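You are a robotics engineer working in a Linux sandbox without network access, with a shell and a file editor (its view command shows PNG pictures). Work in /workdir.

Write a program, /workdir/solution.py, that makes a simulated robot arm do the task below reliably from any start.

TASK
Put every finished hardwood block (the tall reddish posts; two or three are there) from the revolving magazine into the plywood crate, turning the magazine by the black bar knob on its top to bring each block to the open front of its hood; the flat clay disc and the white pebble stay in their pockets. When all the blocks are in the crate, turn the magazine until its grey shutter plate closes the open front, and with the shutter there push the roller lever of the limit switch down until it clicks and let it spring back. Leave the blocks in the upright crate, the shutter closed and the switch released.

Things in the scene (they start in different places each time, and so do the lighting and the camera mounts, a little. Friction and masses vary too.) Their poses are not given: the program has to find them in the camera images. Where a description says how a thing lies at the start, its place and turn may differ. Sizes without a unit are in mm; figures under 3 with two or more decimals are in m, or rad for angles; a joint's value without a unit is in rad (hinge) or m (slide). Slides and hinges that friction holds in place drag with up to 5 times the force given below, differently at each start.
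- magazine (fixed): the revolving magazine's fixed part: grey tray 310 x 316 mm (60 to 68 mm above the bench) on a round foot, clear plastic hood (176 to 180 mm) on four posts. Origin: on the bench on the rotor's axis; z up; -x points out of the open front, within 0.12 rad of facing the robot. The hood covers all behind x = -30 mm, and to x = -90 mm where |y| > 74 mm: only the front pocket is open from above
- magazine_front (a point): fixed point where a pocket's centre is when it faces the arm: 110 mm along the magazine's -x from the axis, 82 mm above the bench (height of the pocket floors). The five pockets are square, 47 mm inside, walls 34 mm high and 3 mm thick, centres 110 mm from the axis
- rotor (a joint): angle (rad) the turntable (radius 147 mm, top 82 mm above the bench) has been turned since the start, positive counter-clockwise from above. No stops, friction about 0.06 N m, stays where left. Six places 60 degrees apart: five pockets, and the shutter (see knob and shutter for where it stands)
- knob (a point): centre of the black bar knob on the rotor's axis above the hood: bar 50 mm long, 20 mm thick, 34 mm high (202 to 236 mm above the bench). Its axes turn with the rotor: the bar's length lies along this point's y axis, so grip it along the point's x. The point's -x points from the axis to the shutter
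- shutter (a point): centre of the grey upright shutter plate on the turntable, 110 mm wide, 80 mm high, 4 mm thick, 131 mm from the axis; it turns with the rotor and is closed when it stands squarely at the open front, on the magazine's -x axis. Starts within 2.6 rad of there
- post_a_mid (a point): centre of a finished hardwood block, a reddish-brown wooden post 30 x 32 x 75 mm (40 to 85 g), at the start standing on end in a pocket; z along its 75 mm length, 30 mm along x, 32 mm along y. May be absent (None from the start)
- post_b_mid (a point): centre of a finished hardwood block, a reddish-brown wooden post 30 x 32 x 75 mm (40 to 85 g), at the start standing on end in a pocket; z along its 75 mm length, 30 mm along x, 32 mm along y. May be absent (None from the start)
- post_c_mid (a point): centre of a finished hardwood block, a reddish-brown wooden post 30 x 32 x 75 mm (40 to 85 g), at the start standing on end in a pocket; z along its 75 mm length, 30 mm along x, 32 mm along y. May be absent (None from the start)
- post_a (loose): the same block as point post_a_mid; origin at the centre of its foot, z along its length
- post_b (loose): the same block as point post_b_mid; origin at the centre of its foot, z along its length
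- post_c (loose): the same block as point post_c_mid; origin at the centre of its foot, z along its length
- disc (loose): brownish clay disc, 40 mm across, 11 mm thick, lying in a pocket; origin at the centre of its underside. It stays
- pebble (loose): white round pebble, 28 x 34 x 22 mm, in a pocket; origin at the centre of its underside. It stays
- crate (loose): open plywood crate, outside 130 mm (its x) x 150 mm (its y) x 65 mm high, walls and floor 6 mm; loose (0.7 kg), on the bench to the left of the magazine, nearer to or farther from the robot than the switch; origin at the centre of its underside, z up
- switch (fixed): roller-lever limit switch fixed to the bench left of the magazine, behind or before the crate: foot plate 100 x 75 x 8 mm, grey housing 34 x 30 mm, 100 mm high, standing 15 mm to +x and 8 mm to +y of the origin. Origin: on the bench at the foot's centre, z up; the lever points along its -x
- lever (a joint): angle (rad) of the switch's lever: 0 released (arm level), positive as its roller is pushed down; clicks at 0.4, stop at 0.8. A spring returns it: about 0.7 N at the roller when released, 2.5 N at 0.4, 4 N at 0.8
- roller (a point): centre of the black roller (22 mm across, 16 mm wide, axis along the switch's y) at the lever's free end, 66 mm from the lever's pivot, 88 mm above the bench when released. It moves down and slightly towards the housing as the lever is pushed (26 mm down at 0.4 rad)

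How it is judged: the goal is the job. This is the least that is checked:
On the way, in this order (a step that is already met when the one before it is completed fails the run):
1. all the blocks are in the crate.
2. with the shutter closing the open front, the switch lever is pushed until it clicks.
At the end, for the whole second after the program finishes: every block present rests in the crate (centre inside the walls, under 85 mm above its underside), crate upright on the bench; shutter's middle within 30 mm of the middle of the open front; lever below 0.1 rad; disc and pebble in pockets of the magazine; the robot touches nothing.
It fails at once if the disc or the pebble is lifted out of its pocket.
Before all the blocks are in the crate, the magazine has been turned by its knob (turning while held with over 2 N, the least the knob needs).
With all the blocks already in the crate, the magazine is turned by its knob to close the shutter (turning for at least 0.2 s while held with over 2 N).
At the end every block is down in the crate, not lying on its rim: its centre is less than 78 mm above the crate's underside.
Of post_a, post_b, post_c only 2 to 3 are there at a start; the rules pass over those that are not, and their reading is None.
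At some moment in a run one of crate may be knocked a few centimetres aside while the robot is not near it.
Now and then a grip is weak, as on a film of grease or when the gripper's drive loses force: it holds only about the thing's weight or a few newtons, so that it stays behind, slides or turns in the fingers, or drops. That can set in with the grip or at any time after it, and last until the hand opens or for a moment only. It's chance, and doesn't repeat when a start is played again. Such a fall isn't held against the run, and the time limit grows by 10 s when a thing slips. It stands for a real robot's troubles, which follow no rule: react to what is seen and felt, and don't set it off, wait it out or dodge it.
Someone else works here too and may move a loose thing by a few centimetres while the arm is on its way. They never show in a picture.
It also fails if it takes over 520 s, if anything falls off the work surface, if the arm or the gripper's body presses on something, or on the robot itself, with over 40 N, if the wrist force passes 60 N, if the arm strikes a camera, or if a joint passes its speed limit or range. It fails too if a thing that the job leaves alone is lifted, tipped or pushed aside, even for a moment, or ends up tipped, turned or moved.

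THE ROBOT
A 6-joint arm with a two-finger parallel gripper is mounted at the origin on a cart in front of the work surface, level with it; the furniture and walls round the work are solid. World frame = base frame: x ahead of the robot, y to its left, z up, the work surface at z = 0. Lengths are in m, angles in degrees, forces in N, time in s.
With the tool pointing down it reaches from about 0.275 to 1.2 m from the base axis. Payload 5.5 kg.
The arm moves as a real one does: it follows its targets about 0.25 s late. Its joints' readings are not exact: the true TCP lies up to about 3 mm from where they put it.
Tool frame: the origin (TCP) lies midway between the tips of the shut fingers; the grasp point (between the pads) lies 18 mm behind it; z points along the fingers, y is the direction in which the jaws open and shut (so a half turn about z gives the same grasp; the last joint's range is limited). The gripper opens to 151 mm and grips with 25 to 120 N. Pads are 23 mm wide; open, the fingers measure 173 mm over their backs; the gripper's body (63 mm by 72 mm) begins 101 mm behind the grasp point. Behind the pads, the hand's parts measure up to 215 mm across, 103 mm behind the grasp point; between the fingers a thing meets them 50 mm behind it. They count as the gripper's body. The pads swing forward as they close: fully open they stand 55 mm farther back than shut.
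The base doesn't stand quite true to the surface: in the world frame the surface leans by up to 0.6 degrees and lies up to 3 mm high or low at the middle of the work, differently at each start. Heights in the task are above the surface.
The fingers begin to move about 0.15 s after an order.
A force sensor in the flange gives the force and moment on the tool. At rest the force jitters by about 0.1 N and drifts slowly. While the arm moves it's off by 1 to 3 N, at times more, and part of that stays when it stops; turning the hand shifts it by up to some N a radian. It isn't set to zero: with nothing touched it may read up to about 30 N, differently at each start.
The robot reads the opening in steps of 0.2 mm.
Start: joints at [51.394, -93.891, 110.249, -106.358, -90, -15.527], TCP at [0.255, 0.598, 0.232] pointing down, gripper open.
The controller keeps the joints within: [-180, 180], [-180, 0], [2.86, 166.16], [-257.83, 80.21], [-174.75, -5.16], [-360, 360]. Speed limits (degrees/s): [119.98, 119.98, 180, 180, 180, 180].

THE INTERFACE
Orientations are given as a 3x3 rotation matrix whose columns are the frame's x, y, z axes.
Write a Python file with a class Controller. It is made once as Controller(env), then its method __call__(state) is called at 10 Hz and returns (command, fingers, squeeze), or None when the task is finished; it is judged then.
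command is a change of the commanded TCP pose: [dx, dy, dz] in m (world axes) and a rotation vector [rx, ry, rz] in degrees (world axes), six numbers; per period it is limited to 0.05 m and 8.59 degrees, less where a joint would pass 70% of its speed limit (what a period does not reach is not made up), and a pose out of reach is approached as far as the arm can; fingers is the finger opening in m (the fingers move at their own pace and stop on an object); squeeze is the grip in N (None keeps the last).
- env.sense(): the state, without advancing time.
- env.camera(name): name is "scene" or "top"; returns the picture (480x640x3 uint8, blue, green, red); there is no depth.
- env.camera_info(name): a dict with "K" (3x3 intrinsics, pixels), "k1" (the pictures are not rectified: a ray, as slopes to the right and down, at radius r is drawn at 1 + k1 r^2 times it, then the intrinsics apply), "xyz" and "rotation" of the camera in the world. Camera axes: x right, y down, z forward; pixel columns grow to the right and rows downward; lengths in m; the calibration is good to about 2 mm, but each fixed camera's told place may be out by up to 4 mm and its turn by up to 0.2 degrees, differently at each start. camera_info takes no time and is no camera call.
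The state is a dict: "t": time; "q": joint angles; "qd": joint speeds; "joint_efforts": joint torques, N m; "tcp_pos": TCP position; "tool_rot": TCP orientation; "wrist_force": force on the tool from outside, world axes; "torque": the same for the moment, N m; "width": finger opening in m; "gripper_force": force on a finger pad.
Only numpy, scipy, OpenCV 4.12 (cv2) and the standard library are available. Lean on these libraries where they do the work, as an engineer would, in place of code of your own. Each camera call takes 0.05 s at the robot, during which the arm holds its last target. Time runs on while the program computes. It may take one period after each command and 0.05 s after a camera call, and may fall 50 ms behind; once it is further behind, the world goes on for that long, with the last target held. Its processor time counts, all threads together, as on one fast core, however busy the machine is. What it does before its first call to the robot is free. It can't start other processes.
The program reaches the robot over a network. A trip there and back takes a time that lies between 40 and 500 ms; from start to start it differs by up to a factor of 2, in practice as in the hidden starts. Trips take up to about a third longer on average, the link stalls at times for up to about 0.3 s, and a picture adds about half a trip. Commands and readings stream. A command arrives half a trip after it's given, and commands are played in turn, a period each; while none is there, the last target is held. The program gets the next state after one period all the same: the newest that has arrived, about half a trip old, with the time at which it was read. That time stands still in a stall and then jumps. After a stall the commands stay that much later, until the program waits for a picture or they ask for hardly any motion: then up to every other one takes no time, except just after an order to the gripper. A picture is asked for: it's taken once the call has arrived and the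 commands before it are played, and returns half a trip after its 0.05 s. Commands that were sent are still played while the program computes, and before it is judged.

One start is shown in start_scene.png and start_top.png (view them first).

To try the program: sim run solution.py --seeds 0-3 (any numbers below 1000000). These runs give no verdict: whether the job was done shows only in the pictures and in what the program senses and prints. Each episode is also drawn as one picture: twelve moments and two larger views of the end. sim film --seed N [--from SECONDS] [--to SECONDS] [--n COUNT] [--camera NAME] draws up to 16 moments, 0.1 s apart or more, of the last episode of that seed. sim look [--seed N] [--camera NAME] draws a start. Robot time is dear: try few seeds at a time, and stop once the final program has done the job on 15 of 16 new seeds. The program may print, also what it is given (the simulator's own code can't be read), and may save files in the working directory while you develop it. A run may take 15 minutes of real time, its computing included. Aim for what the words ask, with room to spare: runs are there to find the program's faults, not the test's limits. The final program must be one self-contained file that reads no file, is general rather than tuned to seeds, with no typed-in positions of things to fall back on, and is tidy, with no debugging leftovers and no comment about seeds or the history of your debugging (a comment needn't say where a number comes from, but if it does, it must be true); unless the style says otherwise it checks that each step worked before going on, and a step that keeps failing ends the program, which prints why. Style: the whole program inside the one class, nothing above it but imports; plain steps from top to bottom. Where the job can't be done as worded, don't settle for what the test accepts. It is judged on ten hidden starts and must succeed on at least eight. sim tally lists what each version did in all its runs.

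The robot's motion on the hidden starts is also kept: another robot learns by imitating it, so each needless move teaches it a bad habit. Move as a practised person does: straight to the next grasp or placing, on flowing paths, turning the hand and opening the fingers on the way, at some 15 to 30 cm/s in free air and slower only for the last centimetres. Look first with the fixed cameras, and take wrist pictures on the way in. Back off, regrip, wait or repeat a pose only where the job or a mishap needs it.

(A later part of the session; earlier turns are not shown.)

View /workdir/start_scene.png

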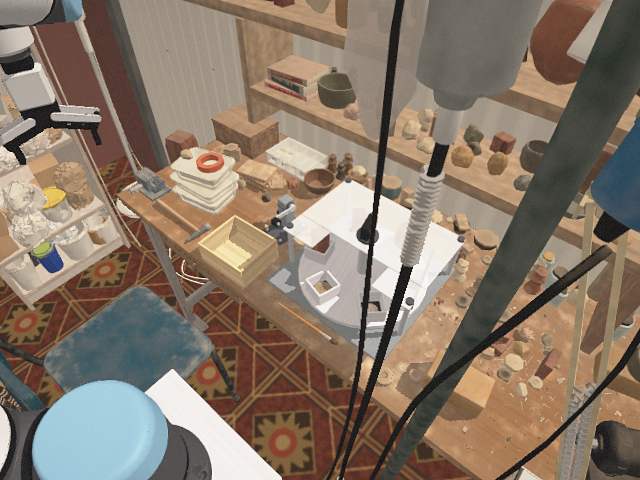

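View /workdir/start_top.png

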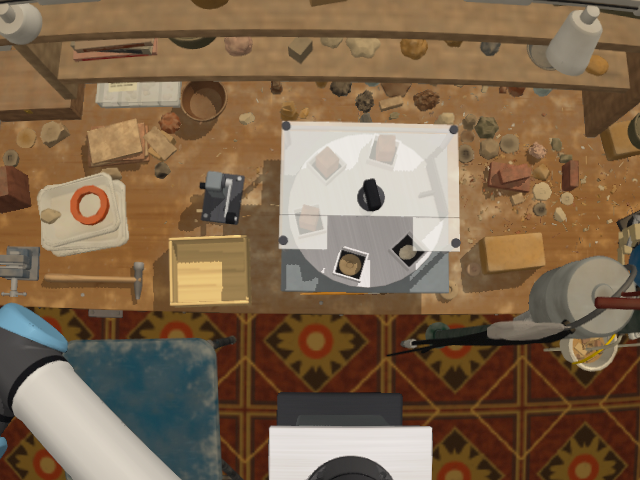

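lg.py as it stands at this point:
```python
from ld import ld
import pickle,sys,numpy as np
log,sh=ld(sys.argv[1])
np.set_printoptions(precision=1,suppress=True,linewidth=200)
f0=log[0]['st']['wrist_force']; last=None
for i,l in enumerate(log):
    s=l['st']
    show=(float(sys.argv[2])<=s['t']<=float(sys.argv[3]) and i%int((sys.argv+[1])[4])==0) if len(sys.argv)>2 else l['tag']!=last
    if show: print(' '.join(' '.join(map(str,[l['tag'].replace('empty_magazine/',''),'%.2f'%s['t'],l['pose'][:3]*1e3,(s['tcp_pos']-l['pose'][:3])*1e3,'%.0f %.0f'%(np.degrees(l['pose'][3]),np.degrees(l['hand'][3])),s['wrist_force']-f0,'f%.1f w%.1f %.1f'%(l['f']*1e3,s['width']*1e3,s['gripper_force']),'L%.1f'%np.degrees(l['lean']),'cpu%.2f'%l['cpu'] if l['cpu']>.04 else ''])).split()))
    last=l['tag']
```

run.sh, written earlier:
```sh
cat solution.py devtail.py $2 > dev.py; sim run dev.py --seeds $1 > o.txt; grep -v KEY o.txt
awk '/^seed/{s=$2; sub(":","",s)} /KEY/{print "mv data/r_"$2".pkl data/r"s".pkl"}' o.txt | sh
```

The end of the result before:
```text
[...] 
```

```bash
cd /workdir; sh run.sh 1; sh run.sh 25;  python3 lg.py 25
```

```text
seed 1: stopped at 12.35 s: the arm or the gripper's body pressed on something with over 40 N (gripper body on rotor_c2) (12.35 s, 0.26 s of it while the program computed)
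  peaks (forces smoothed over 0.04 s; joint_speed as a share of its limit): {'wrist_N': 42.13, 'joint_speed': 0.44}
  printed:
seed 1 drawn, picture: /workdir/pics/film_45_1.png
1 run
seed 25: ran (62.18 s, 0.58 s of it while the program computed)
  peaks (forces smoothed over 0.04 s; joint_speed as a share of its limit): {'wrist_N': 28.85, 'joint_speed': 0.55}
  printed:
    Done: blocks in the crate, shutter closed, switch pressed and released.
    felt-seen [5.1 0.5] felt-top [ 4.4 -1.2] maxlean 10.3 n 3
seed 25 drawn, picture: /workdir/pics/film_46_25.png
1 run
grip_knob/move 0.00 [257.9 590.5 231.6] [-3.1 7.5 0.5] 66 67 [0. 0. 0.] f151.0 w150.8 0.0 L0.3 cpu0.22
grip_knob/hold 4.58 [541.8 -90.2 197. ] [-37.9 92.2 1.2] -6 3 [0.6 1.2 1.1] f45.0 w150.8 0.0 L8.6
grip_knob/follow_knob 4.84 [541.8 -90.2 197. ] [-17.2 39.9 0.4] -6 -2 [-0.1 0.3 0.1] f29.8 w150.2 0.0 L8.6
turn_knob/follow_knob 7.01 [542. -89.4 197. ] [-0.8 -2.7 0.3] -5 -7 [-3.3 12.2 9.7] f0.0 w23.3 16.7 L8.6
turn_knob/release_knob/hold 9.61 [542.3 -91.5 197. ] [-0.8 -3. 0.6] 28 25 [ -1.7 -12.9 -0.4] f151.0 w22.2 24.7 L8.6
turn_knob/release_knob/wait/hold 9.99 [542.3 -91.5 197. ] [-0.7 -3.3 0.6] 28 28 [-0.9 -9.1 1. ] f151.0 w21.9 24.5 L8.6
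pick/travel/move 10.32 [538.9 -91.3 197. ] [ 2.6 -3.3 0.4] 28 28 [-0.6 1.5 -0.2] f151.0 w25.9 0.0 L9.2
pick/hold 11.44 [438.2 -86.4 123. ] [53.7 -6.4 73.6] 31 29 [-0.2 -0.3 1.5] f52.0 w150.8 0.0 L0.0
pick/wait/hold 11.93 [438.2 -86.4 123. ] [ 2.4 -1.8 23.8] 31 30 [0.2 0.4 0.2] f0.0 w103.3 0.0 L0.0 cpu0.08
stow/move 12.88 [438.2 -86.4 126.4] [ 0.6 -0.5 -2.5] 31 31 [-2.9 1.9 13.9] f0.0 w29.3 26.9 L0.0
stow/hold 15.44 [638.6 250.6 166. ] [-24.5 -45.2 78.6] 3 7 [ 0.1 -0. 0.7] f0.0 w29.3 25.1 L0.0
stow/move 15.61 [638.6 250.6 162.6] [ -9.2 -18.2 65.2] 3 5 [ 0.5 0.5 -0.1] f0.0 w29.3 25.1 L0.0
stow/wait/hold 17.38 [638.6 250.6 49. ] [ 0.5 0.1 79.8] 3 3 [-0.8 1. -0.2] f0.0 w29.3 25.1 L0.0
stow/hold 17.73 [638.6 250.6 49. ] [ 0.3 0. 29.8] 3 3 [-0.2 1.2 -0.5] f39.3 w29.3 25.1 L0.0
grip_knob/move 18.05 [638.6 250.6 52.5] [-0.1 -0. 1.8] 3 3 [-0.3 0.9 -0.2] f39.3 w29.3 25.1 L0.3
grip_knob/hold 20.44 [545.7 -89.6 197. ] [24.7 84.4 2.1] 28 22 [-0.5 1.4 1.2] f45.0 w150.8 0.0 L8.0
grip_knob/follow_knob 20.75 [545.7 -89.6 197. ] [ 8.6 28.9 0.4] 28 26 [-0.1 0.3 0.7] f21.7 w142.8 0.0 L8.0
turn_knob/follow_knob 21.55 [546. -89.6 197. ] [-0.6 -2.9 0.6] 30 28 [ 1.9 -3.8 1.1] f0.0 w21.9 22.8 L8.0
turn_knob/release_knob/hold 24.23 [546.8 -89.7 197. ] [-0.5 -2.8 0.2] 149 146 [-12.8 -3.3 2.6] f151.0 w19.4 94.2 L8.0
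turn_knob/release_knob/wait/hold 24.66 [546.8 -89.7 197. ] [-0.6 -2.8 0.2] 149 149 [-6.7 -6.7 -2.6] f151.0 w19.4 94.2 L8.0
pick/travel/move 25.02 [543.3 -89.6 197. ] [ 2.7 -2.8 0.1] 148 149 [0.8 0.1 0.9] f151.0 w35.1 0.0 L8.6
pick/hold 26.27 [438.8 -86.4 123. ] [35. -4.8 68.6] 130 136 [0.5 0.5 1.4] f52.0 w150.8 0.0 L0.0
pick/wait/hold 26.63 [438.8 -86.4 123. ] [ 2.8 -1.9 25.2] 130 131 [ 0.4 0.2 -0.4] f0.0 w104.9 0.0 L0.0 cpu0.09
stow/move 27.58 [438.8 -86.4 126.4] [ 0. -0.6 -2.5] 130 130 [-13.9 2. 25.1] f0.0 w29.3 25.5 L0.0
stow/hold 30.12 [579.7 247. 166. ] [-12.2 -34. 72.4] 183 178 [1. 0.4 0.7] f0.0 w29.3 25.5 L0.0
stow/move 30.18 [579.7 247. 162.6] [ -8.4 -24.4 69.3] 183 180 [2.1 0.6 0.1] f0.0 w29.3 25.5 L0.0
stow/wait/hold 32.08 [579.7 247. 49. ] [ 0.6 0.1 71.4] 183 183 [ 0.1 -0.3 -0.1] f0.0 w29.3 25.5 L0.0
stow/hold 32.37 [579.7 247. 49. ] [ 0.3 0. 29.9] 183 183 [ 0.6 -1.2 -0.2] f39.3 w29.3 25.4 L0.0
grip_knob/move 32.68 [579.7 247. 52.4] [-0.1 -0. 2.2] 183 183 [1.5 0.2 0.1] f39.3 w29.3 25.4 L0.3
grip_knob/hold 35.08 [546.8 -89.7 197. ] [ 9.8 90.2 2. ] 149 158 [ 0.6 -0.8 1.4] f45.0 w150.8 0.0 L8.0
grip_knob/follow_knob 35.35 [546.8 -89.7 197. ] [ 4.3 40.3 0.4] 149 153 [ 0.4 -0.5 1. ] f21.6 w150.8 0.0 L8.0
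turn_knob/follow_knob 36.26 [546.8 -89.6 197. ] [-0.8 -2.7 0.5] 150 149 [-4.7 -0.1 6.4] f0.0 w22.6 24.5 L8.0
turn_knob/release_knob/hold 38.28 [547. -89.5 197. ] [-0.7 -2.7 0.5] 207 205 [-0.4 1.3 4.2] f151.0 w21.9 24.0 L8.0
turn_knob/release_knob/wait/hold 38.65 [547. -89.5 197. ] [-0.7 -2.7 0.5] 207 206 [-1.3 0.6 5.5] f151.0 w21.9 24.0 L8.0
pick/travel/move 38.99 [544.2 -89.5 197. ] [ 2. -2.7 0.2] 206 206 [ 0.5 -0.6 0.5] f151.0 w32.1 0.0 L8.6
pick/hold 40.28 [436.7 -86.4 123. ] [27.8 -4.5 65.8] 174 182 [ 0.3 -0.8 1. ] f52.0 w144.6 0.0 L0.0
pick/wait/hold 40.68 [436.7 -86.4 123. ] [ 1.5 -1.5 19.4] 174 174 [ 0.6 -0.9 -0.3] f0.0 w77.8 0.0 L0.0 cpu0.09
stow/move 41.62 [436.7 -86.4 126.5] [ 0.5 -0.4 -2.7] 174 174 [-1.6 0.7 11. ] f0.0 w29.3 26.8 L0.0
stow/hold 44.05 [612.6 200.9 166. ] [-18.3 -33.5 73.6] 94 103 [-0.1 0.6 -0.1] f0.0 w29.3 25.4 L0.0
stow/move 44.13 [612.6 200.9 162.6] [-10.9 -20.9 67.7] 94 99 [0.5 0.4 0.8] f0.0 w29.3 25.4 L0.0
stow/wait/hold 46.01 [612.6 200.9 49. ] [ 0.6 0. 72.9] 94 94 [-0.7 0.6 0.7] f0.0 w29.3 25.4 L0.0
stow/hold 46.36 [612.6 200.9 49. ] [ 0.3 0. 23.5] 94 94 [-0.7 -0.3 -0.1] f39.3 w29.3 25.4 L0.0
close_shutter/grip_knob/move 46.72 [612.6 200.9 52.5] [-0.1 -0. -0.7] 94 94 [-0.4 0.3 0.1] f39.3 w29.3 25.4 L0.4
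close_shutter/grip_knob/hold 48.86 [546.8 -89.7 197. ] [ 26.5 109.9 4.2] 27 53 [1.1 1.3 0.6] f45.0 w150.8 0.0 L8.0
close_shutter/grip_knob/follow_knob 49.23 [546.8 -89.7 197. ] [ 8.5 34.1 0.5] 27 35 [-0.9 0.1 1.3] f21.5 w146.5 0.0 L8.0
close_shutter/turn_knob/follow_knob 50.03 [546.9 -89.6 197. ] [-0.8 -2.6 0.2] 28 27 [-0.2 0.7 4.6] f0.0 w22.9 7.0 L8.0 cpu0.08
close_shutter/turn_knob/release_knob/hold 52.84 [546.9 -89.2 197. ] [-0.9 -2.7 0.1] 88 86 [-3. 2.2 0.3] f151.0 w19.4 29.0 L8.0
close_shutter/turn_knob/release_knob/wait/hold 53.27 [546.9 -89.2 197. ] [-0.8 -2.6 0.1] 88 88 [-4.6 1.8 0.9] f151.0 w19.4 31.7 L8.0
press_switch/travel/move 53.68 [545.3 -86.3 197. ] [ 0.8 -5.6 0.2] 88 88 [-0.1 0.4 0.6] f151.0 w39.0 0.0 L8.0
press_switch/move 55.77 [392.2 195.9 115.8] [ 13.6 -23.2 81. ] 91 90 [-0. 1.3 1.8] f0.0 w31.2 0.0 L0.0
press_switch/arrive/wait/hold 57.55 [396.6 195.9 62.8] [-4.4 -0. 40.2] 91 91 [-0.1 0.2 0.3] f0.0 w0.0 0.0 L0.0
press_switch/feel/hold 58.33 [396.6 195.9 62.8] [-0.3 0. 2.2] 91 91 [ 0.3 -0.6 4.1] f0.0 w-0.0 1.7 L0.0
press_switch/move 58.58 [396.2 195.9 66.3] [ 0.7 0. -2.8] 91 91 [ 0.8 -0.1 4.6] f0.0 w0.0 1.8 L0.0
press_switch/arrive/wait/hold 59.45 [392.2 195.9 139. ] [ 2.9 0. -65.1] 91 91 [-1.3 0.2 1.5] f0.0 w-0.0 0.9 L0.0
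press_switch/feel/hold 60.17 [392.2 195.9 139. ] [ 0.3 0. -3.8] 91 91 [-0.5 0.2 1.1] f0.0 w0.0 0.0 L0.0
60.35 [392.2 195.9 139. ] [ 0.1 0. -1.1] 91 91 [-0.3 -0.1 0.4] f0.0 w0.0 0.0 L0.0
```

```bash
cd /workdir; python3 lg.py 1 5 13 2; python3 lg.py 25 21.5 25 2; sim film --seed 1 --from 11.8 --to 12.35 --n 6 --camera scene
```

View /workdir/pics/film_45_1.png

View /workdir/pics/film_46_25.png

```text
grip_knob/follow_knob 5.04 [544.5 -70. 197. ] [-8.6 17.9 0.2] 70 69 [0.2 1.3 0.8] f29.2 w130.7 0.0 L6.3
grip_knob/follow_knob 5.26 [544.5 -70. 197. ] [-2.8 3.5 0.1] 70 69 [ 0.5 1.8 -0. ] f28.2 w91.2 0.0 L6.3
grip_knob/follow_knob 5.47 [544.5 -70. 197. ] [-1.1 -0.8 0.1] 70 69 [0.2 1.2 0.6] f27.2 w56.6 0.0 L6.3
grip_knob/follow_knob 5.65 [544.5 -70. 197. ] [-0.8 -1.7 0.1] 70 69 [0.2 1.3 0.3] f26.2 w37.4 0.0 L6.3
grip_knob/follow_knob 5.84 [544.6 -70.1 197. ] [-0.6 -2. 0.2] 70 69 [ 3. 1.1 -0.3] f25.2 w28.9 1.1 L6.3
grip_knob/follow_knob 6.04 [544.9 -70.2 197. ] [-0.6 -2. 0.3] 70 69 [ 7.2 0.2 -2.5] f24.2 w28.0 3.4 L6.3
grip_knob/follow_knob 6.26 [545.2 -70.3 197. ] [-0.5 -2. 0.4] 70 69 [11.3 -0.8 -5.1] f23.2 w27.0 5.8 L6.3
grip_knob/follow_knob 6.45 [545.5 -70.4 197. ] [-0.5 -2. 0.5] 70 69 [16.1 -2.5 -7.9] f22.2 w26.1 8.3 L6.3
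grip_knob/follow_knob 6.66 [545.9 -70.6 197. ] [-0.5 -2. 0.6] 70 69 [19.2 -3.2 -9.2] f21.2 w24.9 9.8 L6.3
grip_knob/follow_knob 6.84 [546.3 -70.7 197. ] [-0.5 -2. 0.7] 70 69 [ 21.2 -3.7 -10.2] f20.2 w24.0 10.9 L6.3
grip_knob/follow_knob 7.05 [546.7 -70.9 197. ] [-0.5 -2. 0.8] 70 69 [ 23. -4.2 -10.4] f0.0 w23.1 11.5 L6.3
grip_knob/follow_knob 7.27 [547.1 -71. 197. ] [-0.5 -2. 0.9] 70 69 [23.4 -4.3 -9.7] f0.0 w22.2 11.8 L6.3
grip_knob/follow_knob 7.47 [547.6 -71.2 197. ] [-0.5 -2. 0.9] 70 69 [23.7 -4.4 -9.2] f0.0 w21.0 12.1 L6.3
turn_knob/follow_knob 7.66 [548. -71.1 197. ] [-0.4 -2.2 1.1] 66 69 [24.1 -4. -6.5] f0.0 w19.4 27.7 L6.3
turn_knob/follow_knob 7.86 [548.2 -71.2 197. ] [-0.4 -2.2 1.1] 63 69 [18.8 -1.9 -2.4] f0.0 w19.4 26.8 L6.3
turn_knob/follow_knob 8.02 [548.2 -71.2 197. ] [-0.4 -2.2 1.1] 60 69 [13.9 0. 2. ] f0.0 w19.4 26.2 L6.3
turn_knob/follow_knob 8.25 [548.4 -71.2 197. ] [-0.5 -2.2 1.1] 57 69 [6.3 2.7 7.7] f0.0 w19.4 25.9 L6.3
turn_knob/follow_knob 8.44 [548.8 -71.4 197. ] [-0.7 -2. 1.1] 53 67 [ 3. 2.8 10.1] f0.0 w19.4 27.7 L6.3
turn_knob/follow_knob 8.64 [549.2 -71.6 197. ] [-1. -1.8 1. ] 50 64 [ 2. 2.4 10.9] f0.0 w19.4 30.3 L6.3
turn_knob/follow_knob 8.85 [549.6 -71.9 197. ] [-1.2 -1.6 1. ] 45 60 [ 3.3 1.2 10.3] f0.0 w19.4 33.3 L6.3
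turn_knob/follow_knob 9.06 [549.8 -72.1 197. ] [-1.3 -1.4 1.1] 38 57 [ 1.6 1.1 11.8] f0.0 w19.4 36.6 L6.3
turn_knob/follow_knob 9.24 [549.9 -72.3 197. ] [-1.3 -1.4 1. ] 36 54 [-1.4 2. 14.3] f0.0 w19.4 39.0 L6.3
turn_knob/follow_knob 9.42 [550. -72.3 197. ] [-1.1 -1.5 1. ] 36 51 [-4.9 2.5 15.9] f0.0 w19.4 41.5 L6.3
turn_knob/follow_knob 9.67 [550.1 -72.3 197. ] [-0.9 -1.7 0.9] 36 45 [-6. 2.1 16.6] f0.0 w19.6 45.9 L6.3
turn_knob/follow_knob 9.86 [550.1 -72.3 197. ] [-0.7 -1.9 0.9] 36 39 [-7.5 1.8 16.7] f0.0 w19.6 49.9 L6.3
turn_knob/release_knob/hold 10.05 [550.1 -72.3 197. ] [-0.7 -2. 0.9] 36 37 [-8.5 2.4 18.4] f151.0 w19.6 52.0 L6.3
turn_knob/release_knob/hold 10.27 [550.1 -72.3 197. ] [-0.6 -2.1 0.9] 36 36 [-9.3 2.3 18.9] f151.0 w19.6 52.6 L6.3
turn_knob/release_knob/wait/hold 10.44 [550.1 -72.3 197. ] [-0.6 -2.1 0.9] 36 36 [-9.8 2.4 19.7] f151.0 w19.6 52.7 L6.3
pick/travel/move 10.66 [547.8 -72.6 197. ] [ 1.6 -1.8 0.3] 37 36 [-3.4 -0.5 0.8] f151.0 w28.6 0.0 L7.0
pick/travel/move 10.86 [529.7 -74.8 197. ] [19.8 0.4 0.1] 44 36 [-3.1 -0.6 1. ] f151.0 w60.5 0.0 L8.4
pick/travel/move 11.04 [494.9 -79.1 197. ] [54.5 4.7 0.1] 58 36 [-3.3 -0.8 1. ] f151.0 w89.9 0.0 L9.7
pick/travel/move 11.26 [459.1 -83.5 191.9] [90.2 9.1 5.2] 72 36 [-3. -0.7 1.3] f151.0 w124.3 0.0 L7.6
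pick/travel/move 11.46 [437. -86.2 165.5] [107.5 10.9 31.6] 80 38 [-2. -0.6 1. ] f52.0 w149.5 0.0 L5.4
pick/travel/move 11.65 [436.6 -86.3 138.3] [91.1 8.5 59. ] 80 44 [-1.3 -1.1 0.9] f52.0 w150.8 0.0 L3.2
pick/travel/move 11.87 [436.6 -86.3 124.8] [58.2 4. 72.3] 80 57 [-1. 0.9 1.7] f52.0 w150.8 0.0 L1.1
pick/hold 12.03 [436.6 -86.3 123. ] [32.3 0.6 69. ] 80 67 [1.6 0.5 1.8] f52.0 w148.1 0.0 L0.0
turn_knob/follow_knob 21.67 [546. -89.7 197. ] [-0.7 -2.9 0.6] 33 28 [ 2.3 -3.6 1.1] f0.0 w21.7 24.9 L8.0
turn_knob/follow_knob 21.83 [546.1 -89.9 197. ] [-0.8 -2.7 0.6] 45 28 [ 2.3 -3. 1. ] f0.0 w21.7 24.8 L8.0
turn_knob/follow_knob 22.01 [546.2 -90. 197. ] [-0.9 -2.6 0.6] 60 28 [ 2.3 -3.1 1.4] f0.0 w21.7 24.8 L8.0
turn_knob/follow_knob 22.26 [546.3 -90. 197. ] [-1. -2.6 0.6] 74 29 [ 0.3 -2.6 2.5] f0.0 w21.7 24.6 L8.0
turn_knob/follow_knob 22.43 [546.5 -90.1 197. ] [-1. -2.6 0.6] 88 33 [-0.9 -2.2 3.1] f0.0 w21.5 24.5 L8.0
turn_knob/follow_knob 22.66 [546.8 -90.2 197. ] [-1.2 -2.6 0.6] 103 44 [-0.4 -2.6 3.5] f0.0 w20.8 24.4 L8.0
turn_knob/follow_knob 22.87 [547.2 -90.2 197. ] [-1.3 -2.7 0.6] 117 58 [ 1.5 -2.5 3.7] f0.0 w20.1 24.6 L8.0
turn_knob/follow_knob 23.06 [547.4 -90.1 197. ] [-1.4 -2.9 0.6] 131 71 [ 2.5 -1. 0.9] f0.0 w19.4 24.4 L8.0
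turn_knob/follow_knob 23.22 [547.4 -90. 197. ] [-1.5 -2.9 0.5] 144 83 [-2.1 -1.1 1.6] f0.0 w19.2 25.8 L8.0
turn_knob/follow_knob 23.43 [547.3 -89.9 197. ] [-1.2 -2.9 0.4] 149 98 [-5. 0.6 3. ] f0.0 w19.4 42.2 L8.0
turn_knob/follow_knob 23.64 [547.2 -89.9 197. ] [-1. -2.9 0.3] 149 113 [-9.3 1.7 4.2] f0.0 w19.4 60.4 L8.0
turn_knob/follow_knob 23.84 [546.8 -89.6 197. ] [-0.5 -3. 0.2] 149 127 [-12.9 1.6 4.4] f0.0 w19.4 78.4 L8.0
turn_knob/follow_knob 24.05 [546.8 -89.7 197. ] [-0.5 -2.9 0.1] 149 140 [-13.7 -0.9 3.1] f0.0 w19.4 90.1 L8.0
turn_knob/release_knob/hold 24.23 [546.8 -89.7 197. ] [-0.5 -2.8 0.2] 149 146 [-12.8 -3.3 2.6] f151.0 w19.4 94.2 L8.0
turn_knob/release_knob/hold 24.41 [546.8 -89.7 197. ] [-0.5 -2.8 0.2] 149 148 [-11.4 -3.8 1.4] f151.0 w19.4 94.1 L8.0
turn_knob/release_knob/wait/hold 24.66 [546.8 -89.7 197. ] [-0.6 -2.8 0.2] 149 149 [-6.7 -6.7 -2.6] f151.0 w19.4 94.2 L8.0
turn_knob/release_knob/wait/hold 24.83 [546.8 -89.7 197. ] [-0.6 -2.8 0.2] 149 149 [-5.1 -7.2 -3.8] f151.0 w19.4 94.1 L8.0
picture: /workdir/pics/part_1_1.png
```

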